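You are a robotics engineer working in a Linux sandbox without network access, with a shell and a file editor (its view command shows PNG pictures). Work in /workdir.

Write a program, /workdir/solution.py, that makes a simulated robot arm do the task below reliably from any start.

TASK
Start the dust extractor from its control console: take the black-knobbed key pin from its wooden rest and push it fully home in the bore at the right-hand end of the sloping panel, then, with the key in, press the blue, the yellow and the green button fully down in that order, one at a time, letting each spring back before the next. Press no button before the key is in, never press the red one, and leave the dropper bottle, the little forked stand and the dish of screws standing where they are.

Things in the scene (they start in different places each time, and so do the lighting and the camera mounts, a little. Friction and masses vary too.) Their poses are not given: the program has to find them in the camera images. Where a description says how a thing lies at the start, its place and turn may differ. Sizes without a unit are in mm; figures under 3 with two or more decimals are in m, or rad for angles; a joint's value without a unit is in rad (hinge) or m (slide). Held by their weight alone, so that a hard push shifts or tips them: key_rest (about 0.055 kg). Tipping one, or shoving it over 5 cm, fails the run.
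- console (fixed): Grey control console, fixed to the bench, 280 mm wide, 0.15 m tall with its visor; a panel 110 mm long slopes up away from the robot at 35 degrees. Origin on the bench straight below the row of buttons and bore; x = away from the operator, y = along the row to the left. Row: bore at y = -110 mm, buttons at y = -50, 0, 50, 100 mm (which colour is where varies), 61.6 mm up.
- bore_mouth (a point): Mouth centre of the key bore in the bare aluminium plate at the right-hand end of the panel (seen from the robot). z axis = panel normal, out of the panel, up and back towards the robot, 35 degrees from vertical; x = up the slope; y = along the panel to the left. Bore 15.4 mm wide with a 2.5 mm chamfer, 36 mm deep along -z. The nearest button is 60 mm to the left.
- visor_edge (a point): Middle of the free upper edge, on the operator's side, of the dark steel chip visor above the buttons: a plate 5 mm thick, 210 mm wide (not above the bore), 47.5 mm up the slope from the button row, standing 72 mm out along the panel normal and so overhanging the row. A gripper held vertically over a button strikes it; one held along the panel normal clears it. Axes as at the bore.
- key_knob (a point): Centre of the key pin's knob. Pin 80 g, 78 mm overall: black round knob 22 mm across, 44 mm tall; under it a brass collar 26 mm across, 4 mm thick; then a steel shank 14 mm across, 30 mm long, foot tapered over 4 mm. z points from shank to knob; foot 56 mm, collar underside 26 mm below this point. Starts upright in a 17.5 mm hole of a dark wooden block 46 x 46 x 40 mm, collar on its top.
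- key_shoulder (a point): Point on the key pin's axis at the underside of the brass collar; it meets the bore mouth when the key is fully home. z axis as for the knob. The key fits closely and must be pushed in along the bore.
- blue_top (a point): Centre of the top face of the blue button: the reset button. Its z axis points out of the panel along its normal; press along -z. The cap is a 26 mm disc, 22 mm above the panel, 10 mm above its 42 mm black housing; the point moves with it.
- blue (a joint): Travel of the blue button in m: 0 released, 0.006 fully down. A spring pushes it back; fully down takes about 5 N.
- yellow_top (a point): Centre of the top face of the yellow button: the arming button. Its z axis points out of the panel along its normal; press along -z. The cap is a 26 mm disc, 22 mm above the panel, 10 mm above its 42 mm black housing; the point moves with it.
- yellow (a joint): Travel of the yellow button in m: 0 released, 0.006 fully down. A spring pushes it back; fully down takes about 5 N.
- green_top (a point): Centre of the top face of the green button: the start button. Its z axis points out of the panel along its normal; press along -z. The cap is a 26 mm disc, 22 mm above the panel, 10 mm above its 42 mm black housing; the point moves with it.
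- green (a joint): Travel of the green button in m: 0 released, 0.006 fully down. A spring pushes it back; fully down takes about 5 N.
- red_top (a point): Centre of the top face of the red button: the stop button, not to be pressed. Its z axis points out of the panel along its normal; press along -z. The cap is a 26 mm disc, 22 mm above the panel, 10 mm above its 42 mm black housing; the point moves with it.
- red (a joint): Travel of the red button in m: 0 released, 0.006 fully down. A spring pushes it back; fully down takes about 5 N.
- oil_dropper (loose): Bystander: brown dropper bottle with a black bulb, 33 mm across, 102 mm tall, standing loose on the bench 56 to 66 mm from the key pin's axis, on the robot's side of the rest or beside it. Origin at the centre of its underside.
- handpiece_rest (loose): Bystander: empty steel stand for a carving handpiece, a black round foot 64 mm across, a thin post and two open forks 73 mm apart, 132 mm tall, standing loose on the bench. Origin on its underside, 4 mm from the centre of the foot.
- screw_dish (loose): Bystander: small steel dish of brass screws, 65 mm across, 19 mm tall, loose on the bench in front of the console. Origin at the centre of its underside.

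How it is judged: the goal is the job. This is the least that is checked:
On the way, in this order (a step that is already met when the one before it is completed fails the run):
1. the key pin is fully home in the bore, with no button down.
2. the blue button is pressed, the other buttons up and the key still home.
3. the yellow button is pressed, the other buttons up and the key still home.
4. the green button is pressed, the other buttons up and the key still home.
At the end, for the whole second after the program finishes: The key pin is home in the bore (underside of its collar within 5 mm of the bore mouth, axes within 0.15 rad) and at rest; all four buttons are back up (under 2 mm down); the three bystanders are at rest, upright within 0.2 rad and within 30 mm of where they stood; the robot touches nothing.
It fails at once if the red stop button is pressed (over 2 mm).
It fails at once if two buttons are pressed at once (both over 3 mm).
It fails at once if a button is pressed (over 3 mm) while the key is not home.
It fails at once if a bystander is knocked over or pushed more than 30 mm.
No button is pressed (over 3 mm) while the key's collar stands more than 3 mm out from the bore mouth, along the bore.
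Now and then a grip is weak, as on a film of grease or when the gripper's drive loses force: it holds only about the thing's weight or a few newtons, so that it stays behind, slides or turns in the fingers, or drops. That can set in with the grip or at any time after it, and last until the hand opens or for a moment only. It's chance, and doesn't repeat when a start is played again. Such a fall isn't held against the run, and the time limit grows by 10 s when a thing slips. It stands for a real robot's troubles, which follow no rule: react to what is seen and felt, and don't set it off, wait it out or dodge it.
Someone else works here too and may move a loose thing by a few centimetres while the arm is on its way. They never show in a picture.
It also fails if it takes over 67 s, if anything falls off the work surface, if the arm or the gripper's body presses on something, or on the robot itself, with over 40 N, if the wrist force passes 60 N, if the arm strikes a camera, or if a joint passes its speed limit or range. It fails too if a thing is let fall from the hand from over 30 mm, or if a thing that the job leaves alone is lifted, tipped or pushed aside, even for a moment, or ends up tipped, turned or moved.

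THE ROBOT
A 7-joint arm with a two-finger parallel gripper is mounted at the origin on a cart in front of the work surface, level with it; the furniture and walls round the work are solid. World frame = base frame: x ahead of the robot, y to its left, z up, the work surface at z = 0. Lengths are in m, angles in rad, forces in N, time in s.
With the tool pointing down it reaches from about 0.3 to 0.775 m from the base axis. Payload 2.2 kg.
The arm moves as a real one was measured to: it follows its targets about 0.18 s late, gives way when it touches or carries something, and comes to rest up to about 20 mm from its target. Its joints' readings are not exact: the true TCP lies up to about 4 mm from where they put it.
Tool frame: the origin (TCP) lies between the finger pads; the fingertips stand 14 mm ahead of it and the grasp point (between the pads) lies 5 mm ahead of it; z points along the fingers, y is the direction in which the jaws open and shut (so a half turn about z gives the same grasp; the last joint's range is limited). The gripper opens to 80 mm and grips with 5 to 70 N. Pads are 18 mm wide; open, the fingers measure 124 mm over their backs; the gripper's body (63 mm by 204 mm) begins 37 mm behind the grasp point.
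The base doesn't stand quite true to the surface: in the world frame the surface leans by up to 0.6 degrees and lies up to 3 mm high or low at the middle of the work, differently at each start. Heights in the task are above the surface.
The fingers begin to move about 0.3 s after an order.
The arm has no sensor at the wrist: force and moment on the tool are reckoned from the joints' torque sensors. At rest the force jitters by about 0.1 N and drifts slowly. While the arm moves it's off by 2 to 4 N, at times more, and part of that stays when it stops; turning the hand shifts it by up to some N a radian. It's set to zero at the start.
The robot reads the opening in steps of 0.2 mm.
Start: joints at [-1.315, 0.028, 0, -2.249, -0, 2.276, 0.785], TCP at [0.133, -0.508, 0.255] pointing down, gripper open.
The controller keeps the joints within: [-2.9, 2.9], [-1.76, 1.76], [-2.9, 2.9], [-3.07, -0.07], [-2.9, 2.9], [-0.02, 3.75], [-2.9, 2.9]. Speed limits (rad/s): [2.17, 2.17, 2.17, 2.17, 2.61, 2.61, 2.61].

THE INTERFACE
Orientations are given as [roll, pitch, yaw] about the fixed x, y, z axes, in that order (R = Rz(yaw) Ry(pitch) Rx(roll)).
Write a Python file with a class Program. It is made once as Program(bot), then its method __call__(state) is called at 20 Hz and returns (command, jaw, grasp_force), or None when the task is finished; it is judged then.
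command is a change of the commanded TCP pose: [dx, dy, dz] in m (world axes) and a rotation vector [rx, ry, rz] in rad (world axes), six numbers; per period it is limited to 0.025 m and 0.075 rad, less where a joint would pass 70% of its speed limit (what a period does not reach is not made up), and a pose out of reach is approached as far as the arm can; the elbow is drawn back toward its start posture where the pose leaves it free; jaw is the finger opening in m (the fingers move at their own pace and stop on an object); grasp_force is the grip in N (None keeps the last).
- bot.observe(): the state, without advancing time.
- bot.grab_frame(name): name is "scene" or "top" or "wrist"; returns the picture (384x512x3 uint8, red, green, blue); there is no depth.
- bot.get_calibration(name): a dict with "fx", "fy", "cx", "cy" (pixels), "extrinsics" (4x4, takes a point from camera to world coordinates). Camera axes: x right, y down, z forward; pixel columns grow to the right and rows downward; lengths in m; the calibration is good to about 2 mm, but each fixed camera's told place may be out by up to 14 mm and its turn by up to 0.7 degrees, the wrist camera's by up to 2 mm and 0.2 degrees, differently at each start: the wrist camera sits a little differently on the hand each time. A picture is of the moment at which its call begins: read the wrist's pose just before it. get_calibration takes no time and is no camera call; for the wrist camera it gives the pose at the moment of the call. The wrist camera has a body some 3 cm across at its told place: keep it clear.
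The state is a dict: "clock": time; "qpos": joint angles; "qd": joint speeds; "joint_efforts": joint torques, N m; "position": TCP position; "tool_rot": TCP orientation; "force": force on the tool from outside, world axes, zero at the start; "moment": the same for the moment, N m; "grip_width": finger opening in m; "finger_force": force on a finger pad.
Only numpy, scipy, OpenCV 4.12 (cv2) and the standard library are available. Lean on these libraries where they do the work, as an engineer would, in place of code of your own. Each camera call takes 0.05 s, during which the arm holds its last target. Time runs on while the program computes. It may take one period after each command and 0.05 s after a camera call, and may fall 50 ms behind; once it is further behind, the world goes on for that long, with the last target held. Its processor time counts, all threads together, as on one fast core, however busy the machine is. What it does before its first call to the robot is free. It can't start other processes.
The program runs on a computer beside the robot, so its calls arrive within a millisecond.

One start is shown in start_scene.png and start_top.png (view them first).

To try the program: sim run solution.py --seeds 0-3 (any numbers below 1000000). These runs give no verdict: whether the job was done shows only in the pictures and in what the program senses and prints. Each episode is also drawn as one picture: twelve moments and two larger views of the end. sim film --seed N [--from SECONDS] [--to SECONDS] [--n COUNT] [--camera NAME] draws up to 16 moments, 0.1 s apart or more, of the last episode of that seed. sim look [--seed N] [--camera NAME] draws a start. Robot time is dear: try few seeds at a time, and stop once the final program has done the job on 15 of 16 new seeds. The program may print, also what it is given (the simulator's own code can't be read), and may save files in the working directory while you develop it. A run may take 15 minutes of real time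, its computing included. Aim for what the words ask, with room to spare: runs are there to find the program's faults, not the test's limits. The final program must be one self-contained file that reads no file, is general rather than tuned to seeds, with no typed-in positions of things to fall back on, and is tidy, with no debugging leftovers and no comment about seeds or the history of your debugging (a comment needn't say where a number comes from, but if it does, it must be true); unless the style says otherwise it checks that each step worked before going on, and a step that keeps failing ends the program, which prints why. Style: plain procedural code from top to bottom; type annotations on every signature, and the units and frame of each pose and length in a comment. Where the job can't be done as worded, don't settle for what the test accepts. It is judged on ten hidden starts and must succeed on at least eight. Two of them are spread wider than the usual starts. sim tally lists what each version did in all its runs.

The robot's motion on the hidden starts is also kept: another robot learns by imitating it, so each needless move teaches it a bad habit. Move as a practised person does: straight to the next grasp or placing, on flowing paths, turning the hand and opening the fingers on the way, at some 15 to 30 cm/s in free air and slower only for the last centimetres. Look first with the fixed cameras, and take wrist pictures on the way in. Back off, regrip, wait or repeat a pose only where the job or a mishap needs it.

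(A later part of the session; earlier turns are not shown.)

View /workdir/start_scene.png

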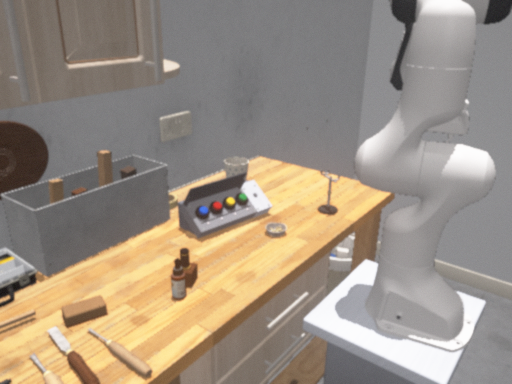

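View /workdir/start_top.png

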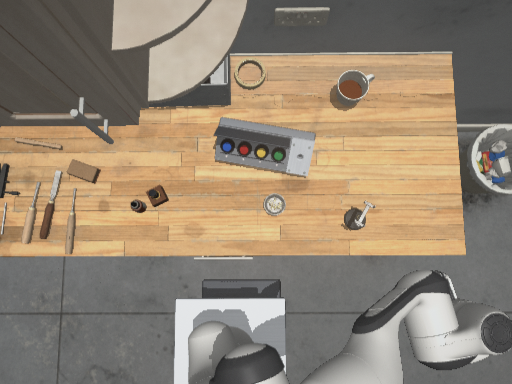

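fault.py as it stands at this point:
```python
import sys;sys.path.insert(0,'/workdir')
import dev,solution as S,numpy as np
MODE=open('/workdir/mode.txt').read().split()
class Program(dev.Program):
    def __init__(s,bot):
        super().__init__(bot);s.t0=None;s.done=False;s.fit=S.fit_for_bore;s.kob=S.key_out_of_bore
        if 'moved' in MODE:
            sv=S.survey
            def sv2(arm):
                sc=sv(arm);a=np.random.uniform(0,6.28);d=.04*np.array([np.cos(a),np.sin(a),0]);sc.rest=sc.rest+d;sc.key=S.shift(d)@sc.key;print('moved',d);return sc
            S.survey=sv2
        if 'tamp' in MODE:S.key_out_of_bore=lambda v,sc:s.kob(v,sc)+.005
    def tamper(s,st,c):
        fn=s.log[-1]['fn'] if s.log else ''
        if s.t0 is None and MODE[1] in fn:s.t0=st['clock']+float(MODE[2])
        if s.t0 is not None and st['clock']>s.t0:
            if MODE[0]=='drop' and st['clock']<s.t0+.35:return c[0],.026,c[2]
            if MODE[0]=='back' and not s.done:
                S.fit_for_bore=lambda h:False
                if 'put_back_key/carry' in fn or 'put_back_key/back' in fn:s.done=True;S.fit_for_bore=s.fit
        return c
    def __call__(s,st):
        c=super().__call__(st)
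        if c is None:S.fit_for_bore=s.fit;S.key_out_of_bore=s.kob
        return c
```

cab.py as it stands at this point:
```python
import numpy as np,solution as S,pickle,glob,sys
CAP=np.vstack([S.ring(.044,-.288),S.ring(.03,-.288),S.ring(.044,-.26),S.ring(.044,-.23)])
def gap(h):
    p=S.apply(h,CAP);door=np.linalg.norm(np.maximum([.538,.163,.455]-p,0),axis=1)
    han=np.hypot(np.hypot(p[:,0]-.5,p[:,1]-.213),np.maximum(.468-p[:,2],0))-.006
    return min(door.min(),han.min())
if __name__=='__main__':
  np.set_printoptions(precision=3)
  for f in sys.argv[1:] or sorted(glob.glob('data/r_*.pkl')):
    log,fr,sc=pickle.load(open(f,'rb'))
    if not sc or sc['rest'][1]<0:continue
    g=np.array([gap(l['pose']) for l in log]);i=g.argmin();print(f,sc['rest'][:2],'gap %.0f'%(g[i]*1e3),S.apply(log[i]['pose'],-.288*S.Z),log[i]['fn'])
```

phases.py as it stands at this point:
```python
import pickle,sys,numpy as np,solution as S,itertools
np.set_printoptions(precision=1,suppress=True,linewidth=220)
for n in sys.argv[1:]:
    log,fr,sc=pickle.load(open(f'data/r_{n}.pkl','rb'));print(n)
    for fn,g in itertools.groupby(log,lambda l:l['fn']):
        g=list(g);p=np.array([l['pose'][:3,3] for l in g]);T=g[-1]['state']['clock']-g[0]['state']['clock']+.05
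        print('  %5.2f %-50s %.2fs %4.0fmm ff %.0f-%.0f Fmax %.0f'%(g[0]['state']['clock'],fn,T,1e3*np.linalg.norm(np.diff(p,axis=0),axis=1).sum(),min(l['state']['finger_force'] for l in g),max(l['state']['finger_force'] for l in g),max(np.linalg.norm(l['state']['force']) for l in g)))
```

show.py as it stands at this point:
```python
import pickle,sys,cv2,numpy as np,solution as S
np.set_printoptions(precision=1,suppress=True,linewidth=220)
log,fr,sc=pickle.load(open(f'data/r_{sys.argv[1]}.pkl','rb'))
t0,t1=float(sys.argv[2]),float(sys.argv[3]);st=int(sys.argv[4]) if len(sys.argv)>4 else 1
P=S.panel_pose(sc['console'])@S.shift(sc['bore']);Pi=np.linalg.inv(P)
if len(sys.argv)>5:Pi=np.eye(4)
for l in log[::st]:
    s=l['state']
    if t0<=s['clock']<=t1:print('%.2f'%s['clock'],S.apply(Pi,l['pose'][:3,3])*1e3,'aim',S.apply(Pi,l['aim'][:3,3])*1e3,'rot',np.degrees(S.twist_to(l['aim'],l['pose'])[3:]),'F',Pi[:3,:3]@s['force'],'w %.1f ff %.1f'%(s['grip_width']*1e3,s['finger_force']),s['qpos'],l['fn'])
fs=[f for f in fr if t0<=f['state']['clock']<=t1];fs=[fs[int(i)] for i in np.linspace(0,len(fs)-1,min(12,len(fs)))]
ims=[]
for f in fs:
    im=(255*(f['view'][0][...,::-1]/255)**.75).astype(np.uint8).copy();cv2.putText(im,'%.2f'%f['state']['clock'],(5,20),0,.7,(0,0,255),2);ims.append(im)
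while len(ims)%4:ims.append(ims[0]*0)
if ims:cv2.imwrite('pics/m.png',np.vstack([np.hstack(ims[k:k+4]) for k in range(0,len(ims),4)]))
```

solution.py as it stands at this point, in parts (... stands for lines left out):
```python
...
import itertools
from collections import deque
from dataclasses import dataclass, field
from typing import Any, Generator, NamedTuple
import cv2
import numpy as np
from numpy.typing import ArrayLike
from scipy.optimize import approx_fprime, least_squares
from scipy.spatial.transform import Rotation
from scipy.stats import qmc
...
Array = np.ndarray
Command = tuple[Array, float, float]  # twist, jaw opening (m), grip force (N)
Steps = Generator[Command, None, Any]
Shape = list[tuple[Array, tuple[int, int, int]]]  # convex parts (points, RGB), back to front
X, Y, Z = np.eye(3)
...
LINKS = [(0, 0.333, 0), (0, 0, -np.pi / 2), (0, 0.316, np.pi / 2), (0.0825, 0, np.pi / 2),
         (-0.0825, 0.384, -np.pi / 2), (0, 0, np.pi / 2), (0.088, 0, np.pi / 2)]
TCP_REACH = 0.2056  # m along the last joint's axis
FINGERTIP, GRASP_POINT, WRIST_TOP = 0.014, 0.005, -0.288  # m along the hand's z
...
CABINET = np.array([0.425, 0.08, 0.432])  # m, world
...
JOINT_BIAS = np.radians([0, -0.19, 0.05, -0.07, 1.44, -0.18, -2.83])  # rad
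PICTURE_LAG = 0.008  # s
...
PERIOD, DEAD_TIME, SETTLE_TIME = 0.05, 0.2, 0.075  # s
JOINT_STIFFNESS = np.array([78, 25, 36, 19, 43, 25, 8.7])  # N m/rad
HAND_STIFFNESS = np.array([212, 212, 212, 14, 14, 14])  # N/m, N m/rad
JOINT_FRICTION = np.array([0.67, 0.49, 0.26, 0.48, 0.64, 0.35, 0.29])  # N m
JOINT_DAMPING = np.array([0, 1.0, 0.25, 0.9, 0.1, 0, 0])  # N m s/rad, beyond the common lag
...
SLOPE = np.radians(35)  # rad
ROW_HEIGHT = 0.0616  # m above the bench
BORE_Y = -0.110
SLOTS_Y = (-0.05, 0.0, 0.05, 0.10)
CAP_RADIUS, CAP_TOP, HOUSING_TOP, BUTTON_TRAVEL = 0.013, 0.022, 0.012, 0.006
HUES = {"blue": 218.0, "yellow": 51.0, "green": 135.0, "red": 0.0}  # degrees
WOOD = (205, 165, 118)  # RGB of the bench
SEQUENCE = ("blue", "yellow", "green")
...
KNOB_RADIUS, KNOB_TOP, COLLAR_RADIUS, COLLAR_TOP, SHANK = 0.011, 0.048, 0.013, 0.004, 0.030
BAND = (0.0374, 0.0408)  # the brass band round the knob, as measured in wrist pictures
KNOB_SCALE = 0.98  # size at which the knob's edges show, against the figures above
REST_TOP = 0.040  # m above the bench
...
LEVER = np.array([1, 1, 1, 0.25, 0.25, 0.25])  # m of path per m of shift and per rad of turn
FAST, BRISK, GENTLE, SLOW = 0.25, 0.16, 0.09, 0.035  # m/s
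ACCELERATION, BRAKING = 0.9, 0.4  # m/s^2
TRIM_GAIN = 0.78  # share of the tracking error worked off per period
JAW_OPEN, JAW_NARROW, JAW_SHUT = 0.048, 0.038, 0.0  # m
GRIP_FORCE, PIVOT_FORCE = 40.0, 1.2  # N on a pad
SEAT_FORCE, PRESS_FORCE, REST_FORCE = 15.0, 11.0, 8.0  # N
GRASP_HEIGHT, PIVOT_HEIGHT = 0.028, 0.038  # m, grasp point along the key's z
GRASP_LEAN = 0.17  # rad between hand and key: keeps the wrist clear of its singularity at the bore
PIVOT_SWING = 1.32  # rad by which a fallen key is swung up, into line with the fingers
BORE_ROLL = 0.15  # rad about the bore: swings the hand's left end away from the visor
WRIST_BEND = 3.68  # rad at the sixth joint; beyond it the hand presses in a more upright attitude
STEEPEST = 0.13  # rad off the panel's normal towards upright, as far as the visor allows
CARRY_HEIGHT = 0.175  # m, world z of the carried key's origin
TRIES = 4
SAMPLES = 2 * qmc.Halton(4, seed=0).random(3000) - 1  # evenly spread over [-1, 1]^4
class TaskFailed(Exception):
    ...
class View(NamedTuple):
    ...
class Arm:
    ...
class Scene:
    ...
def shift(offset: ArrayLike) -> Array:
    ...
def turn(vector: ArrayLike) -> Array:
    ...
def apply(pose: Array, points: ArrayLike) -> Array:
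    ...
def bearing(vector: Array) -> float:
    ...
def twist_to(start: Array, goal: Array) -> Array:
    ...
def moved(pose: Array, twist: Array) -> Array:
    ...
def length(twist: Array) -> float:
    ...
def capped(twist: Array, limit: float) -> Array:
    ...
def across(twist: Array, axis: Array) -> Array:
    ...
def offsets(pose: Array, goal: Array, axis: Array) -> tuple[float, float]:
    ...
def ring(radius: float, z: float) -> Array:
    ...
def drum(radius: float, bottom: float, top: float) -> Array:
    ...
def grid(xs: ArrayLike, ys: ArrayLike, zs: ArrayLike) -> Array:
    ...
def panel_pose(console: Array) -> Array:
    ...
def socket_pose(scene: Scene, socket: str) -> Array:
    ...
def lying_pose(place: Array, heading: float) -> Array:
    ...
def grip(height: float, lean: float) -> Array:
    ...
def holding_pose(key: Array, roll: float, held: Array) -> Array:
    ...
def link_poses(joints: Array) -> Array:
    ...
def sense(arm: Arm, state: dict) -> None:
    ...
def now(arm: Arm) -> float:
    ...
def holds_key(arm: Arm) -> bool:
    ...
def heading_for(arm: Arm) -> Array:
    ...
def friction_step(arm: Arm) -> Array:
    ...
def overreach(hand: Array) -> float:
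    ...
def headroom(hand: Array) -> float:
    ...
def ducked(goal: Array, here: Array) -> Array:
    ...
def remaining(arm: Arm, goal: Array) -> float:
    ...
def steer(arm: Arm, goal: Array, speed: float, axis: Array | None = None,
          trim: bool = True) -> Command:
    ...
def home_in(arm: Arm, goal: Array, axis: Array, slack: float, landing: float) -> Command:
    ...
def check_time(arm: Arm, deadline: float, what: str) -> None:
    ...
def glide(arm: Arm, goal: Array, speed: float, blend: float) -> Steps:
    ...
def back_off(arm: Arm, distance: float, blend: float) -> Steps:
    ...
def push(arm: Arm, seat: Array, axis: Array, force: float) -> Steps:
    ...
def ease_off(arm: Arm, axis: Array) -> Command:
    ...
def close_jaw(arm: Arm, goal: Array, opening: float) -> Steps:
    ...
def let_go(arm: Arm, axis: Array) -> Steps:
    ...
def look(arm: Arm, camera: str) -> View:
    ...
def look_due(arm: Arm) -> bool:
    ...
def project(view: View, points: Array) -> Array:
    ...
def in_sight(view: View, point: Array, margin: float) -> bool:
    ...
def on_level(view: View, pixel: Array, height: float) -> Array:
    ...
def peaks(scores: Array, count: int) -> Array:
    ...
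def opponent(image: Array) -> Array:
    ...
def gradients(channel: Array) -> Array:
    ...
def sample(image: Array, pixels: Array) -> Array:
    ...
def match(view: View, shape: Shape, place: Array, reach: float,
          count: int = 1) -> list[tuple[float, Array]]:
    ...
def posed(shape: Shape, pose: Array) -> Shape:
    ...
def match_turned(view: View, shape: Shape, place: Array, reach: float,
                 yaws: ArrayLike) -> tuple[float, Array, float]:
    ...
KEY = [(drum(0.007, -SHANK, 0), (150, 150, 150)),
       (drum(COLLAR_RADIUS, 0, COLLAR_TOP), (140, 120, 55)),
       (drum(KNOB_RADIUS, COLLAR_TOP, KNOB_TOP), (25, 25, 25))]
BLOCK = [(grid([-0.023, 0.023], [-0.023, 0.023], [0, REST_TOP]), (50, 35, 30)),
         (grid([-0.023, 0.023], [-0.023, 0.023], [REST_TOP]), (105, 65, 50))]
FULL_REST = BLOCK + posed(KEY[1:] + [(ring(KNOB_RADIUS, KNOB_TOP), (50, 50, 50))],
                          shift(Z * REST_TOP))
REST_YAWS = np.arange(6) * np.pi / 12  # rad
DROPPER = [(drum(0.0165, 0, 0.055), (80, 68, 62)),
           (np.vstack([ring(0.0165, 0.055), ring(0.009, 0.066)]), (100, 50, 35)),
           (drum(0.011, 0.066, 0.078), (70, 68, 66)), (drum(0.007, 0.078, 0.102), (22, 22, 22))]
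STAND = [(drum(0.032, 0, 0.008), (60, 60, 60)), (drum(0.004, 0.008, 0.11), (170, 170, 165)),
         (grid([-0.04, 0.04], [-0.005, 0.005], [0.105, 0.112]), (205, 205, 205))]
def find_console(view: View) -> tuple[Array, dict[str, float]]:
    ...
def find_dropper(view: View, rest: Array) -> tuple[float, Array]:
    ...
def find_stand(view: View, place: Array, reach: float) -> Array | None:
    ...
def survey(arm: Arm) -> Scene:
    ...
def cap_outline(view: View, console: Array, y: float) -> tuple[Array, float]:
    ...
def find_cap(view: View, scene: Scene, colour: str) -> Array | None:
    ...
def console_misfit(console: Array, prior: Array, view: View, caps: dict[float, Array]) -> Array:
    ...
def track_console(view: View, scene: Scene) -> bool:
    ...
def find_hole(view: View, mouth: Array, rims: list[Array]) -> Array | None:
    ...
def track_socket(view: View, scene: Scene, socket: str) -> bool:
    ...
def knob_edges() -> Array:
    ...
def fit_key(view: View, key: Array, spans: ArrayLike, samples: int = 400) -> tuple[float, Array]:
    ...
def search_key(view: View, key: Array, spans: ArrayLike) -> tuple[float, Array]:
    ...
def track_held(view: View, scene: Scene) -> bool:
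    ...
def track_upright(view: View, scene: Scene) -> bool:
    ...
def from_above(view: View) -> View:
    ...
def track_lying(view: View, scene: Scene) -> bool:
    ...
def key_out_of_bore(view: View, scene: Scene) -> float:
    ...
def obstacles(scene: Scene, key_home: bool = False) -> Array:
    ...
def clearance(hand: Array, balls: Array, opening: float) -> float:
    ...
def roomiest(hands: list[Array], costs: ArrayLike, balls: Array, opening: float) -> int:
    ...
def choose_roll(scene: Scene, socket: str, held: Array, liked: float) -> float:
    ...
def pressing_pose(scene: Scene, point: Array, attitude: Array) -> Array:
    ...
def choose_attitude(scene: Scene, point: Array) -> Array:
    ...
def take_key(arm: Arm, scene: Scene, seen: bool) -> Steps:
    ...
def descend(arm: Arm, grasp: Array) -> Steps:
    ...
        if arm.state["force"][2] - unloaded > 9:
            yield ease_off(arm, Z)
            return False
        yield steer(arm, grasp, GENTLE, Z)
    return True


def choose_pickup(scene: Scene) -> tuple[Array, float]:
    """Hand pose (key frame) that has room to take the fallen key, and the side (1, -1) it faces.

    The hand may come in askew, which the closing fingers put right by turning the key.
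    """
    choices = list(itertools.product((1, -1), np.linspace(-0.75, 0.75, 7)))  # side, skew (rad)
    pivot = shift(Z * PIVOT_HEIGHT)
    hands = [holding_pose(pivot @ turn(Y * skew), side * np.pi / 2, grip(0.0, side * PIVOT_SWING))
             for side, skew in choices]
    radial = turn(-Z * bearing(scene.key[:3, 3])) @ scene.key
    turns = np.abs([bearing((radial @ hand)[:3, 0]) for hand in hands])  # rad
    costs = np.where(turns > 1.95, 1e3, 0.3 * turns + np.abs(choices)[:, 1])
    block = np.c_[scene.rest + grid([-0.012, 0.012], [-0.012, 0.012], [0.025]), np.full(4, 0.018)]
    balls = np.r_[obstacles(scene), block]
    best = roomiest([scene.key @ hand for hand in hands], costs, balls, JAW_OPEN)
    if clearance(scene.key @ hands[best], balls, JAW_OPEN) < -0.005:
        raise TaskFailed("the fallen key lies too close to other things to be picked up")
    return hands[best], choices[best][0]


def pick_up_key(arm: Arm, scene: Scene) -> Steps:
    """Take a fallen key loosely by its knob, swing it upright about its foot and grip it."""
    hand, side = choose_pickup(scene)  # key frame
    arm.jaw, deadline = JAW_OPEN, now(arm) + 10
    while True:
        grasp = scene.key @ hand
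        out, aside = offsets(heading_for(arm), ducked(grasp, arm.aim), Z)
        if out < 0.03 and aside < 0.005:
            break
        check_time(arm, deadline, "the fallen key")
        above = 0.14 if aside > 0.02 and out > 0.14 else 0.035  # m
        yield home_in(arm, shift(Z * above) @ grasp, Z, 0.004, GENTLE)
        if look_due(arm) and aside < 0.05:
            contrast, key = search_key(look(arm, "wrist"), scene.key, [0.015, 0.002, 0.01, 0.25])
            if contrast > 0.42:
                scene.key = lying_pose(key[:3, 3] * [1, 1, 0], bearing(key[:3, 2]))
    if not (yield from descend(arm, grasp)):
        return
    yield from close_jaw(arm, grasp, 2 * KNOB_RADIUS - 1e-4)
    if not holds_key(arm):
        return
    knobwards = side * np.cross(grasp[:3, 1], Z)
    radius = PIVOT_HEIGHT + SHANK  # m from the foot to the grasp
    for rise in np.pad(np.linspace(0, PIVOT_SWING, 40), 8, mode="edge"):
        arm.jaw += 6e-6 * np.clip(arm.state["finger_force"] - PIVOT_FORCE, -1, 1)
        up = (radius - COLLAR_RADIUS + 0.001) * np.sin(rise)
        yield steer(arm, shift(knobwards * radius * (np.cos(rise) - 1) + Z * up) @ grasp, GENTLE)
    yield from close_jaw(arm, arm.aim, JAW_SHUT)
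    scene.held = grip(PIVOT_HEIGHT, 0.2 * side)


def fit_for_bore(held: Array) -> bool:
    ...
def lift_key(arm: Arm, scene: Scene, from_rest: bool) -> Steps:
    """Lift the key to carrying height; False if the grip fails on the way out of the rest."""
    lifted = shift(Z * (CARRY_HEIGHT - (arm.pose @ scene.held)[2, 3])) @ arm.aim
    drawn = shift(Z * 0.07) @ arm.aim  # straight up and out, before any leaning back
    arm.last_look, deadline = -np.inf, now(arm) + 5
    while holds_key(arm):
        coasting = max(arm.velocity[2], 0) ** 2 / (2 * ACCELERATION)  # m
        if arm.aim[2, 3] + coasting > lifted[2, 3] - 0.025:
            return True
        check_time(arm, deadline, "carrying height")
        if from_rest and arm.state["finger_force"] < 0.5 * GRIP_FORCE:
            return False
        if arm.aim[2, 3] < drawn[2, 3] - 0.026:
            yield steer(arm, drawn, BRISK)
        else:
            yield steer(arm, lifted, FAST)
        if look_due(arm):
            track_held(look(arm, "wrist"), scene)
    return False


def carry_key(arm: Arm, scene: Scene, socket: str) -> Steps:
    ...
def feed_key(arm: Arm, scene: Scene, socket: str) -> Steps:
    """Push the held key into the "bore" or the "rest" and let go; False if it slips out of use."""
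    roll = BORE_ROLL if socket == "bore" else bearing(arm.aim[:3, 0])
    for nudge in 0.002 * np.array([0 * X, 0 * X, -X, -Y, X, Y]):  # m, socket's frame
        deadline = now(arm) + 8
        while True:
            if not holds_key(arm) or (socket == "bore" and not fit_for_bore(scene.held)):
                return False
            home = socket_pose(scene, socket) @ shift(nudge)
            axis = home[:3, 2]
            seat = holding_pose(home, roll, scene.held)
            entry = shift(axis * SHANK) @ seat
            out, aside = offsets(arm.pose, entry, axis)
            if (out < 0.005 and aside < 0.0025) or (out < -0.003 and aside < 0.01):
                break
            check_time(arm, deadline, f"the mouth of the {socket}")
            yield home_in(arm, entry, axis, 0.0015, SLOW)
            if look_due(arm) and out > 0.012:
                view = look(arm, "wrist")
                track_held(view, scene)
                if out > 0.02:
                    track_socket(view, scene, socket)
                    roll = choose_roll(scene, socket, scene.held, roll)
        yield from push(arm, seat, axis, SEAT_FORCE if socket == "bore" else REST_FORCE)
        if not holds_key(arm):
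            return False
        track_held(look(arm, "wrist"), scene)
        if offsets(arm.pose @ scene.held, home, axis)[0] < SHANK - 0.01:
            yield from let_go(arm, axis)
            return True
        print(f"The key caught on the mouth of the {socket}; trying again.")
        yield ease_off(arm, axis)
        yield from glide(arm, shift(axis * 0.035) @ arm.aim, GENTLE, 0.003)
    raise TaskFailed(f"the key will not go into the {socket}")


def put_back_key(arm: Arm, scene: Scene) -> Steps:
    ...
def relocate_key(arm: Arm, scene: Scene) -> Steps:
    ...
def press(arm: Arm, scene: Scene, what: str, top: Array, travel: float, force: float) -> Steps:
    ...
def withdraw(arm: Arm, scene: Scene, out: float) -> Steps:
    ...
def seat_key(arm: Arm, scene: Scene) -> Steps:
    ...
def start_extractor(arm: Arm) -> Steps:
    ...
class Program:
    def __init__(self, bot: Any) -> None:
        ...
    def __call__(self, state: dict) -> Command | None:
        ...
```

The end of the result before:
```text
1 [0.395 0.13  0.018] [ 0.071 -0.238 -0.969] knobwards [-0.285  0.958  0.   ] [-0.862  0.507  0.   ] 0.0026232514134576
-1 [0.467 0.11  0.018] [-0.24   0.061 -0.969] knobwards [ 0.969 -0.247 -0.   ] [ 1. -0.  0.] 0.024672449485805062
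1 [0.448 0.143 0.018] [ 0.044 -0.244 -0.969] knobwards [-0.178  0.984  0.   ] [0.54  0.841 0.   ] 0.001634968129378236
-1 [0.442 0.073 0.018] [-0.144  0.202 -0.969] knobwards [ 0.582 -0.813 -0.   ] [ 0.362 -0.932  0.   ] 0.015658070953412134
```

```bash
cd /workdir && echo "drop seat_key/carry_key 0.5" > mode.txt; sim run fault.py --seeds 23,32 | tee out.txt; N=$(grep -o 'log [0-9_]*' out.txt | cut -c5-); F=$(for n in $N; do echo data/r_$n.pkl; done); python cab.py $F; python phases.py $N | grep -v press; sim tally | tail -2;  python show.py 458_214 9 22 1000 >/dev/null
```

View /workdir/pics/m.png

```text
seed 23: ran (38.92 s, 8.12 s of it while the program computed)
  peaks (forces smoothed over 0.04 s; joint_speed as a share of its limit): {'wrist_N': 3.82, 'joint_speed': 0.67}
  printed:
    log 458_214
    The key is out of the hand; found it at the bench.
    Stopped: the key has fallen where it cannot be found.
seed 32: ran (21.49 s, 5.59 s of it while the program computed)
  peaks (forces smoothed over 0.04 s; joint_speed as a share of its limit): {'wrist_N': 4.96, 'joint_speed': 0.32}
  printed:
    log 448_129
    Stopped: the key has fallen where it cannot be found.
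seed 23 drawn, picture: /workdir/pics/film_84_23.png
seed 32 drawn, picture: /workdir/pics/film_84_32.png
2 run
data/r_458_214.pkl [0.451 0.223] gap 27 [0.434 0.177 0.453] seat_key/carry_key
data/r_448_129.pkl [0.447 0.102] gap 44 [0.481 0.124 0.424] seat_key/take_key
458_214
   0.00 seat_key/take_key/glide                            2.42s  433mm ff 0-0 Fmax 5
   2.42 seat_key/take_key                                  2.05s  376mm ff 0-0 Fmax 9
   4.47 seat_key/take_key/descend                          0.45s   27mm ff 0-0 Fmax 8
   4.92 seat_key/take_key/close_jaw                        0.65s   14mm ff 0-0 Fmax 9
   5.57 seat_key/lift_key                                  0.93s   74mm ff 40-40 Fmax 10
   6.49 seat_key/carry_key                                 1.31s  214mm ff 0-40 Fmax 9
   7.80 seat_key/relocate_key                              0.86s   63mm ff 0-0 Fmax 8
   8.66 seat_key/relocate_key/glide                        0.68s   41mm ff 0-0 Fmax 9
   9.33 seat_key/relocate_key                              0.40s   11mm ff 0-0 Fmax 7
   9.73 seat_key/pick_up_key                               4.24s  313mm ff 0-0 Fmax 7
  14.08 seat_key/pick_up_key/descend                       0.15s    6mm ff 0-0 Fmax 1
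  14.23 seat_key/pick_up_key/close_jaw                     0.60s   34mm ff 0-17 Fmax 3
  14.83 seat_key/pick_up_key                               2.80s   80mm ff 35-35 Fmax 4
  17.63 seat_key/pick_up_key/close_jaw                     0.60s    0mm ff 35-35 Fmax 3
  18.23 seat_key/lift_key                                  0.68s   51mm ff 35-35 Fmax 5
  18.92 seat_key/carry_key                                 1.61s  223mm ff 35-35 Fmax 8
  20.52 seat_key/feed_key                                  2.91s  152mm ff 35-36 Fmax 11
  23.43 seat_key/feed_key/push                             1.30s   37mm ff 35-36 Fmax 7
  24.73 seat_key/feed_key/let_go                           0.55s    9mm ff 0-36 Fmax 8
  25.28 seat_key/relocate_key                              0.47s    7mm ff 0-0 Fmax 8
  25.75 seat_key/relocate_key/back_off/glide               0.42s   17mm ff 0-0 Fmax 8
  26.18 seat_key/relocate_key/glide                        0.95s  145mm ff 0-0 Fmax 10
  27.12 seat_key/relocate_key                              0.45s   12mm ff 0-0 Fmax 8
  28.48 seat_key/relocate_key/glide                        2.33s  230mm ff 0-0 Fmax 9
  30.81 seat_key/relocate_key                              0.45s   20mm ff 0-0 Fmax 6
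  32.11 seat_key/relocate_key/glide                        3.36s  464mm ff 0-0 Fmax 10
  35.47 seat_key/relocate_key                              0.45s   17mm ff 0-0 Fmax 11
  36.73                                                    0.05s    0mm ff 0-0 Fmax 10
448_129
   0.00 seat_key/take_key/glide                            2.40s  410mm ff 0-0 Fmax 4
   2.40 seat_key/take_key                                  2.27s  309mm ff 0-0 Fmax 3
   4.72 seat_key/take_key/descend                          0.45s   32mm ff 0-0 Fmax 3
   5.17 seat_key/take_key/close_jaw                        0.65s   14mm ff 0-0 Fmax 3
   5.82 seat_key/lift_key                                  0.92s   69mm ff 40-40 Fmax 5
   6.73 seat_key/carry_key                                 1.38s  182mm ff 0-40 Fmax 5
   8.12 seat_key/relocate_key                              0.87s   55mm ff 0-0 Fmax 3
   8.98 seat_key/relocate_key/glide                        0.74s   58mm ff 0-0 Fmax 3
   9.72 seat_key/relocate_key                              0.45s   16mm ff 0-0 Fmax 3
  11.08 seat_key/relocate_key/glide                        2.24s  230mm ff 0-0 Fmax 5
  13.32 seat_key/relocate_key                              0.45s   20mm ff 0-0 Fmax 2
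  14.67 seat_key/relocate_key/glide                        3.36s  464mm ff 0-0 Fmax 4
  18.02 seat_key/relocate_key                              0.45s   17mm ff 0-0 Fmax 3
  19.35                                                    0.05s    0mm ff 0-0 Fmax 3
version 11, fault.py: 4 runs, on seeds 23,32,112; peak wrist force 20 N, highest fall 103 mm, largest shift of a thing to be left alone 20 mm
The program as it stands hasn't run.
```

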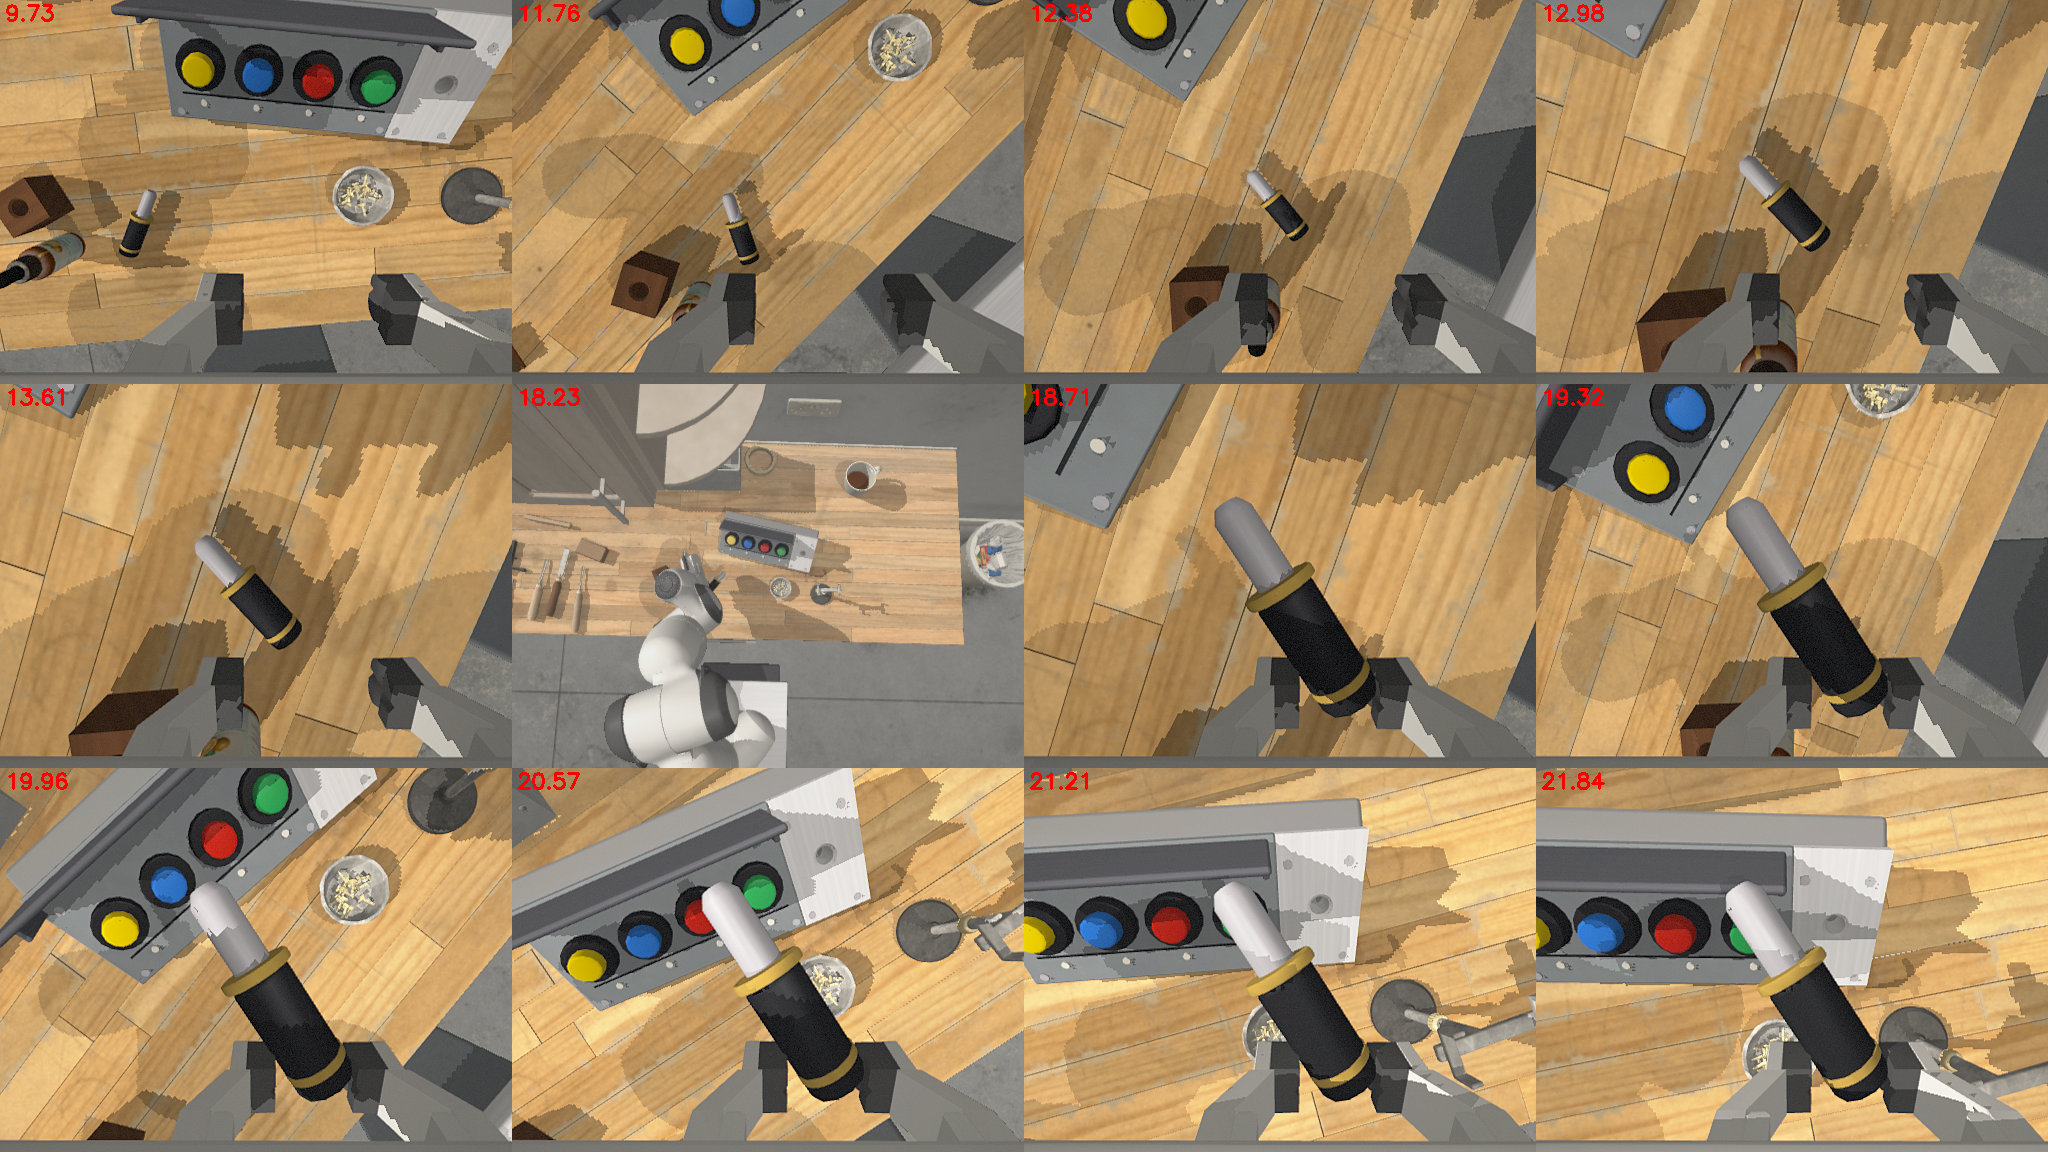

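```bash
cd /workdir && cp data/r_448_129.pkl keep/drop32.pkl; python show.py 448_129 7.2 22 1000 >/dev/null
```

View /workdir/pics/m.png

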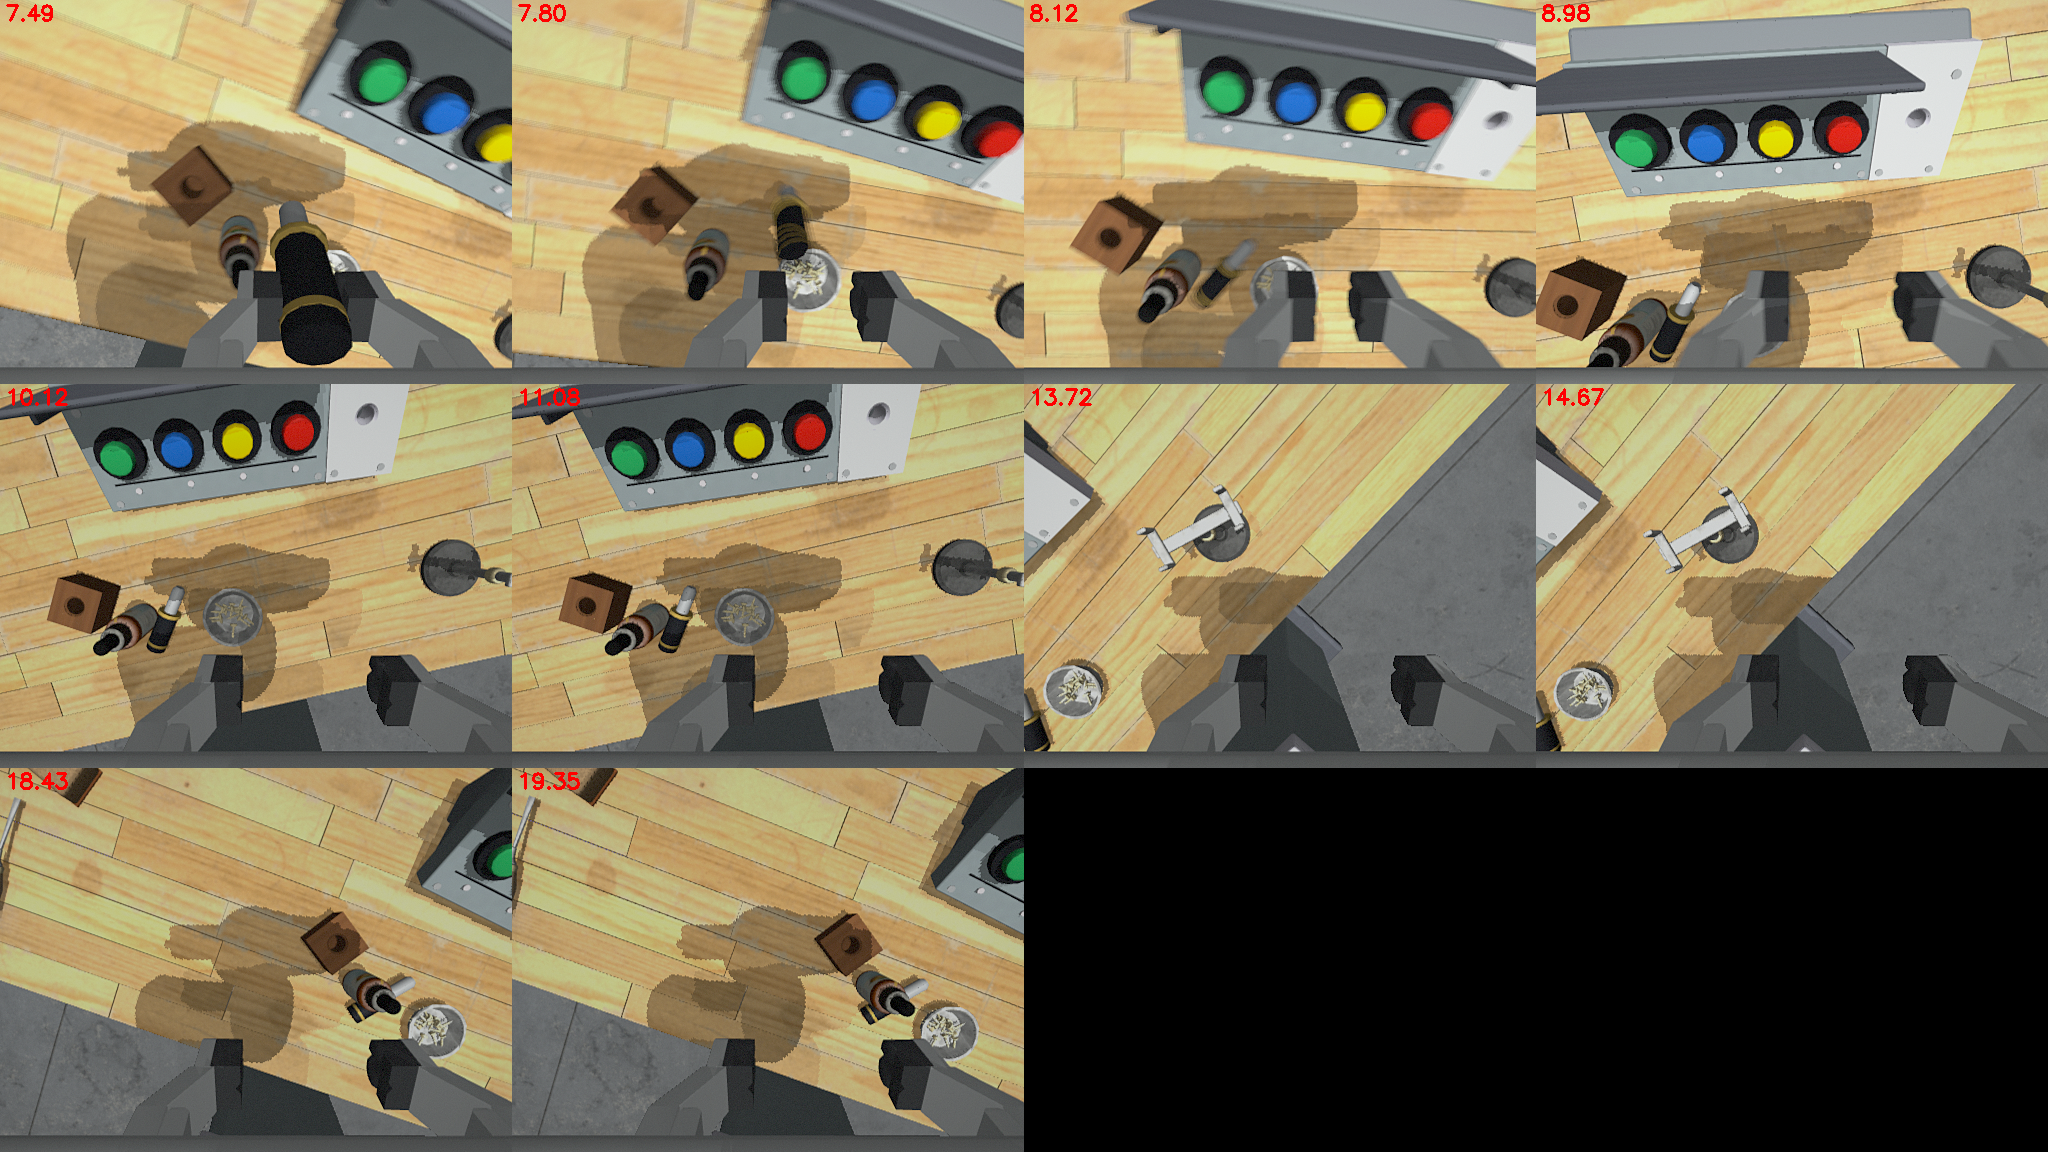

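```bash
cd /workdir && python - <<'E'
s=open('solution.py').read()
def rep(a,b):
    global s
    assert s.count(a)==1,a
    s=s.replace(a,b)
a=s.index("def choose_pickup");b=s.index("def pick_up_key")
s=s[:a]+'''def choose_pickup(scene: Scene) -> tuple[Array, int]:
    """Hand pose (key frame) that has room to take the fallen key, and the way (1, -1) it faces."""
    sides = (1, -1)
    hands = [holding_pose(np.eye(4), side * np.pi / 2, grip(PIVOT_HEIGHT, side * PIVOT_SWING))
             for side in sides]
    radial = turn(-Z * bearing(scene.key[:3, 3])) @ scene.key
    turns = np.abs([bearing((radial @ hand)[:3, 0]) for hand in hands])  # rad
    block = np.c_[scene.rest + grid([-0.012, 0.012], [-0.012, 0.012], [0.025]), np.full(4, 0.018)]
    balls = np.r_[obstacles(scene), block]
    best = roomiest([scene.key @ hand for hand in hands], np.where(turns > 1.95, 1e3, turns),
                    balls, JAW_NARROW)
    if clearance(scene.key @ hands[best], balls, JAW_NARROW) < -0.005:
        raise TaskFailed("the fallen key lies too close to other things to be picked up")
    return hands[best], sides[best]


'''+s[b:]
rep("    arm.jaw, deadline = JAW_OPEN, now(arm) + 10\n","    arm.jaw, deadline = JAW_NARROW, now(arm) + 10\n")
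rep('''    knobwards = side * np.cross(grasp[:3, 1], Z)
    radius = PIVOT_HEIGHT + SHANK  # m from the foot to the grasp
''','''    knobwards, radius = scene.key[:3, 2], PIVOT_HEIGHT + SHANK  # m from the foot to the grasp
''')
rep('''    scene.held = grip(PIVOT_HEIGHT, 0.2 * side)
''','''    scene.held = grip(PIVOT_HEIGHT, 0.2 * side)
    if holds_key(arm) and not track_held(look(arm, "wrist"), scene):
        raise TaskFailed("the fallen key did not swing upright in the fingers")
''')
rep('''        track_held(look(arm, "wrist"), scene)
        if offsets(arm.pose @ scene.held, home, axis)[0] < SHANK - 0.01:
''','''        seen = track_held(look(arm, "wrist"), scene)
        if not seen and offsets(arm.pose, seat, axis)[0] < -0.005:  # and nothing stopped the hand
            raise TaskFailed("the key has turned out of sight in the fingers")
        if offsets(arm.pose @ scene.held, home, axis)[0] < SHANK - 0.01:
''')
open('solution.py','w').write(s)
E
awk 'length>100' solution.py; python mock.py ""; echo "drop seat_key/carry_key 0.2" > mode.txt; sim run fault.py --seeds 17 | tee out.txt; python phases.py 361_266 | grep -v press; sed -n '30,90p;262,345p' solution.py
```

```text
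{} down 2.0/3.6 grasp 0.9/1.9 lift 2.7/4.3 mouth 0.8/2.0 btn 2.0/2.7 visor 8.8/6.6 cab 71.6/23.8 dh 34.6/24.7 dk 31.2/24.3 F 19.9/22.6 tg 4.4/5.4 ti 8.5/10.6 T 17.6/19.9 smax 1.6/4.0 lim 0.2/0.1 fail 0.0/0.0 msg 0.0/0.0
seed 17: ran (10.16 s, 1.61 s of it while the program computed)
  peaks (forces smoothed over 0.04 s; joint_speed as a share of its limit): {'wrist_N': 2.95, 'joint_speed': 0.36}
  printed:
    log 361_266
    The key is out of the hand; found it at the bench.
    Stopped: the fallen key lies too close to other things to be picked up.
seed 17 drawn, picture: /workdir/pics/film_85_17.png
1 run
361_266
   0.00 seat_key/take_key                                  2.88s  385mm ff 0-0 Fmax 5
   2.88 seat_key/take_key/descend                          0.45s   36mm ff 0-0 Fmax 4
   3.33 seat_key/take_key/close_jaw                        0.65s   16mm ff 0-0 Fmax 5
   3.98 seat_key/lift_key                                  0.54s   16mm ff 40-40 Fmax 6
   4.62 seat_key/carry_key                                 0.83s  106mm ff 0-40 Fmax 5
   5.55 seat_key/feed_key                                  0.15s    8mm ff 0-0 Fmax 4
   5.70 seat_key/relocate_key                              0.88s   28mm ff 0-0 Fmax 3
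   6.58 seat_key/relocate_key/glide                        0.95s  103mm ff 0-0 Fmax 5
   7.53 seat_key/relocate_key                              0.40s   12mm ff 0-0 Fmax 3
   7.93                                                    0.05s    0mm ff 0-0 Fmax 3
Shape = list[tuple[Array, tuple[int, int, int]]]  # convex parts (points, RGB), back to front

X, Y, Z = np.eye(3)

# The arm's links: modified Denavit-Hartenberg a (m), d (m), alpha (rad).
LINKS = [(0, 0.333, 0), (0, 0, -np.pi / 2), (0, 0.316, np.pi / 2), (0.0825, 0, np.pi / 2),
         (-0.0825, 0.384, -np.pi / 2), (0, 0, np.pi / 2), (0.088, 0, np.pi / 2)]
TCP_REACH = 0.2056  # m along the last joint's axis
FINGERTIP, GRASP_POINT, WRIST_TOP = 0.014, 0.005, -0.288  # m along the hand's z
# A wall cabinet hangs over the left of the bench. Allowing for the wrist's width and some room,
# the centre of its top must not exceed all three of these at once.
CABINET = np.array([0.425, 0.08, 0.432])  # m, world
# Fitted to wrist pictures of the bench: true joint angle less its reading, and a picture's age.
JOINT_BIAS = np.radians([0, -0.19, 0.05, -0.07, 1.44, -0.18, -2.83])  # rad
PICTURE_LAG = 0.008  # s
# A rough model of how the arm follows its target, for feedforward and prediction.
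PERIOD, DEAD_TIME, SETTLE_TIME = 0.05, 0.2, 0.075  # s
JOINT_STIFFNESS = np.array([78, 25, 36, 19, 43, 25, 8.7])  # N m/rad
HAND_STIFFNESS = np.array([212, 212, 212, 14, 14, 14])  # N/m, N m/rad
JOINT_FRICTION = np.array([0.67, 0.49, 0.26, 0.48, 0.64, 0.35, 0.29])  # N m
JOINT_DAMPING = np.array([0, 1.0, 0.25, 0.9, 0.1, 0, 0])  # N m s/rad, beyond the common lag

# The console (m, panel frame).
SLOPE = np.radians(35)  # rad
ROW_HEIGHT = 0.0616  # m above the bench
BORE_Y = -0.110
SLOTS_Y = (-0.05, 0.0, 0.05, 0.10)
CAP_RADIUS, CAP_TOP, HOUSING_TOP, BUTTON_TRAVEL = 0.013, 0.022, 0.012, 0.006
HUES = {"blue": 218.0, "yellow": 51.0, "green": 135.0, "red": 0.0}  # degrees
WOOD = (205, 165, 118)  # RGB of the bench
SEQUENCE = ("blue", "yellow", "green")

# The key (m, key frame) and its rest.
KNOB_RADIUS, KNOB_TOP, COLLAR_RADIUS, COLLAR_TOP, SHANK = 0.011, 0.048, 0.013, 0.004, 0.030
BAND = (0.0374, 0.0408)  # the brass band round the knob, as measured in wrist pictures
KNOB_SCALE = 0.98  # size at which the knob's edges show, against the figures above
REST_TOP = 0.040  # m above the bench

# How the job is done.
LEVER = np.array([1, 1, 1, 0.25, 0.25, 0.25])  # m of path per m of shift and per rad of turn
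FAST, BRISK, GENTLE, SLOW = 0.25, 0.16, 0.09, 0.035  # m/s
ACCELERATION, BRAKING = 0.9, 0.4  # m/s^2
TRIM_GAIN = 0.78  # share of the tracking error worked off per period
JAW_OPEN, JAW_NARROW, JAW_SHUT = 0.048, 0.038, 0.0  # m
GRIP_FORCE, PIVOT_FORCE = 40.0, 1.2  # N on a pad
SEAT_FORCE, PRESS_FORCE, REST_FORCE = 15.0, 11.0, 8.0  # N
GRASP_HEIGHT, PIVOT_HEIGHT = 0.028, 0.038  # m, grasp point along the key's z
GRASP_LEAN = 0.17  # rad between hand and key: keeps the wrist clear of its singularity at the bore
PIVOT_SWING = 1.32  # rad by which a fallen key is swung up, into line with the fingers
BORE_ROLL = 0.15  # rad about the bore: swings the hand's left end away from the visor
WRIST_BEND = 3.68  # rad at the sixth joint; beyond it the hand presses in a more upright attitude
STEEPEST = 0.13  # rad off the panel's normal towards upright, as far as the visor allows
CARRY_HEIGHT = 0.175  # m, world z of the carried key's origin
TRIES = 4

SAMPLES = 2 * qmc.Halton(4, seed=0).random(3000) - 1  # evenly spread over [-1, 1]^4


class TaskFailed(Exception):
    """A step that cannot be completed; the message says why."""


def friction_step(arm: Arm) -> Array:
    """Twist that renews the target's lead over the hand, to overcome the joints' friction."""
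    poses = link_poses(arm.state["qpos"])
    axes = poses[:7, :3, 2]
    jacobian = np.vstack([np.cross(axes, poses[7, :3, 3] - poses[:7, :3, 3]).T, axes.T])
    rates = arm.state["qd"] + np.linalg.pinv(jacobian) @ (arm.velocity - jacobian @ arm.state["qd"])
    arm.sliding = np.clip(0.94 * arm.sliding + rates / 0.36, -1, 1)
    stiffness = np.diag(JOINT_STIFFNESS) + jacobian.T @ np.diag(HAND_STIFFNESS) @ jacobian
    torques = JOINT_FRICTION * arm.sliding + JOINT_DAMPING * rates
    before, arm.lead = arm.lead, jacobian @ np.linalg.solve(stiffness, torques)
    return arm.lead - before


def overreach(hand: Array) -> float:
    """How far (m, world x) the wrist of a hand pose is too far forward to rise by the cabinet."""
    x, y, _ = apply(hand, Z * WRIST_TOP) - CABINET
    return float(max(0.0, min(x, 3 * y)))


def headroom(hand: Array) -> float:
    """How far (m) a hand pose can rise before its wrist is too high to go under the cabinet."""
    return float(CABINET[2] - apply(hand, Z * WRIST_TOP)[2])


def ducked(goal: Array, here: Array) -> Array:
    """A goal hand pose, leant back from the cabinet if it or the present pose is too high."""
    if min(headroom(goal), headroom(here)) > -0.002:
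        return goal
    axis = np.cross(goal[:3, 3], Z) / np.hypot(*goal[:2, 3])
    return moved(goal, np.r_[0, 0, 0, axis * overreach(goal) / (WRIST_TOP * axis[1])])


def remaining(arm: Arm, goal: Array) -> float:
    """Path length (m) that is left to a hand pose."""
    return length(twist_to(arm.aim, ducked(goal, arm.aim)))


def steer(arm: Arm, goal: Array, speed: float, axis: Array | None = None,
          trim: bool = True) -> Command:
    """One period of smooth motion towards a hand pose at up to speed (m/s).

    Given a world axis, the path curves in to arrive along it. trim works off the arm's
    tracking error, and must be off in contact.
    """
    elapsed = np.clip(now(arm) - arm.sent[-1][0], PERIOD, 2 * PERIOD) if arm.sent else PERIOD
    error = twist_to(heading_for(arm), arm.aim) if trim else np.zeros(6)
    ahead = twist_to(arm.aim, ducked(goal, arm.aim))
    if overreach(arm.aim) > 0.025:  # stay low until the wrist is out from under the cabinet
        ahead[2] = min(ahead[2], headroom(arm.aim))
    course = ahead if axis is None else ahead + 3 * across(ahead, axis)
    speed *= np.interp(length(error), [0.02, 0.05], [1, 0.2])
    speed = min(speed, np.sqrt(2 * BRAKING * length(ahead)), length(ahead) / (2 * PERIOD))
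    wanted = course * speed / max(length(course), 1e-9)
    arm.velocity = arm.velocity + capped(wanted - arm.velocity, ACCELERATION * elapsed)
    step = capped(arm.velocity * elapsed, 0.018)
    arm.aim = moved(arm.aim, step)
    step = step + capped(TRIM_GAIN * error, 0.005)
    arm.sent.append((now(arm), step))
    return step + friction_step(arm), arm.jaw, GRIP_FORCE


def home_in(arm: Arm, goal: Array, axis: Array, slack: float, landing: float) -> Command:
    """One period of curving in to a hand pose from out along a world axis.

    The goal is passed at the landing speed (m/s), and only within slack (m) of the axis.
    """
    out, aside = offsets(heading_for(arm), goal, axis)
    aside = max(aside, 0.7 * offsets(arm.pose, goal, axis)[1])
    aside = arm.sway = max(aside, 0.9 * min(arm.sway, 3 * slack))
    hover = np.interp(aside, [slack, 2 * slack, 0.04], [-0.02, 0.008, 0.03])
    speed = min(FAST, landing + 3.3 * max(0.0, np.hypot(max(out, 0), aside) - 0.017))
    return steer(arm, shift(axis * hover) @ goal, speed, axis)


def check_time(arm: Arm, deadline: float, what: str) -> None:
    if now(arm) > deadline:
        raise TaskFailed(f"the hand could not get to {what}")


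def glide(arm: Arm, goal: Array, speed: float, blend: float) -> Steps:
    """Move towards a hand pose, and hand over to the next move blend (m) short of it."""
    deadline = now(arm) + 8
    while remaining(arm, goal) > blend:
```

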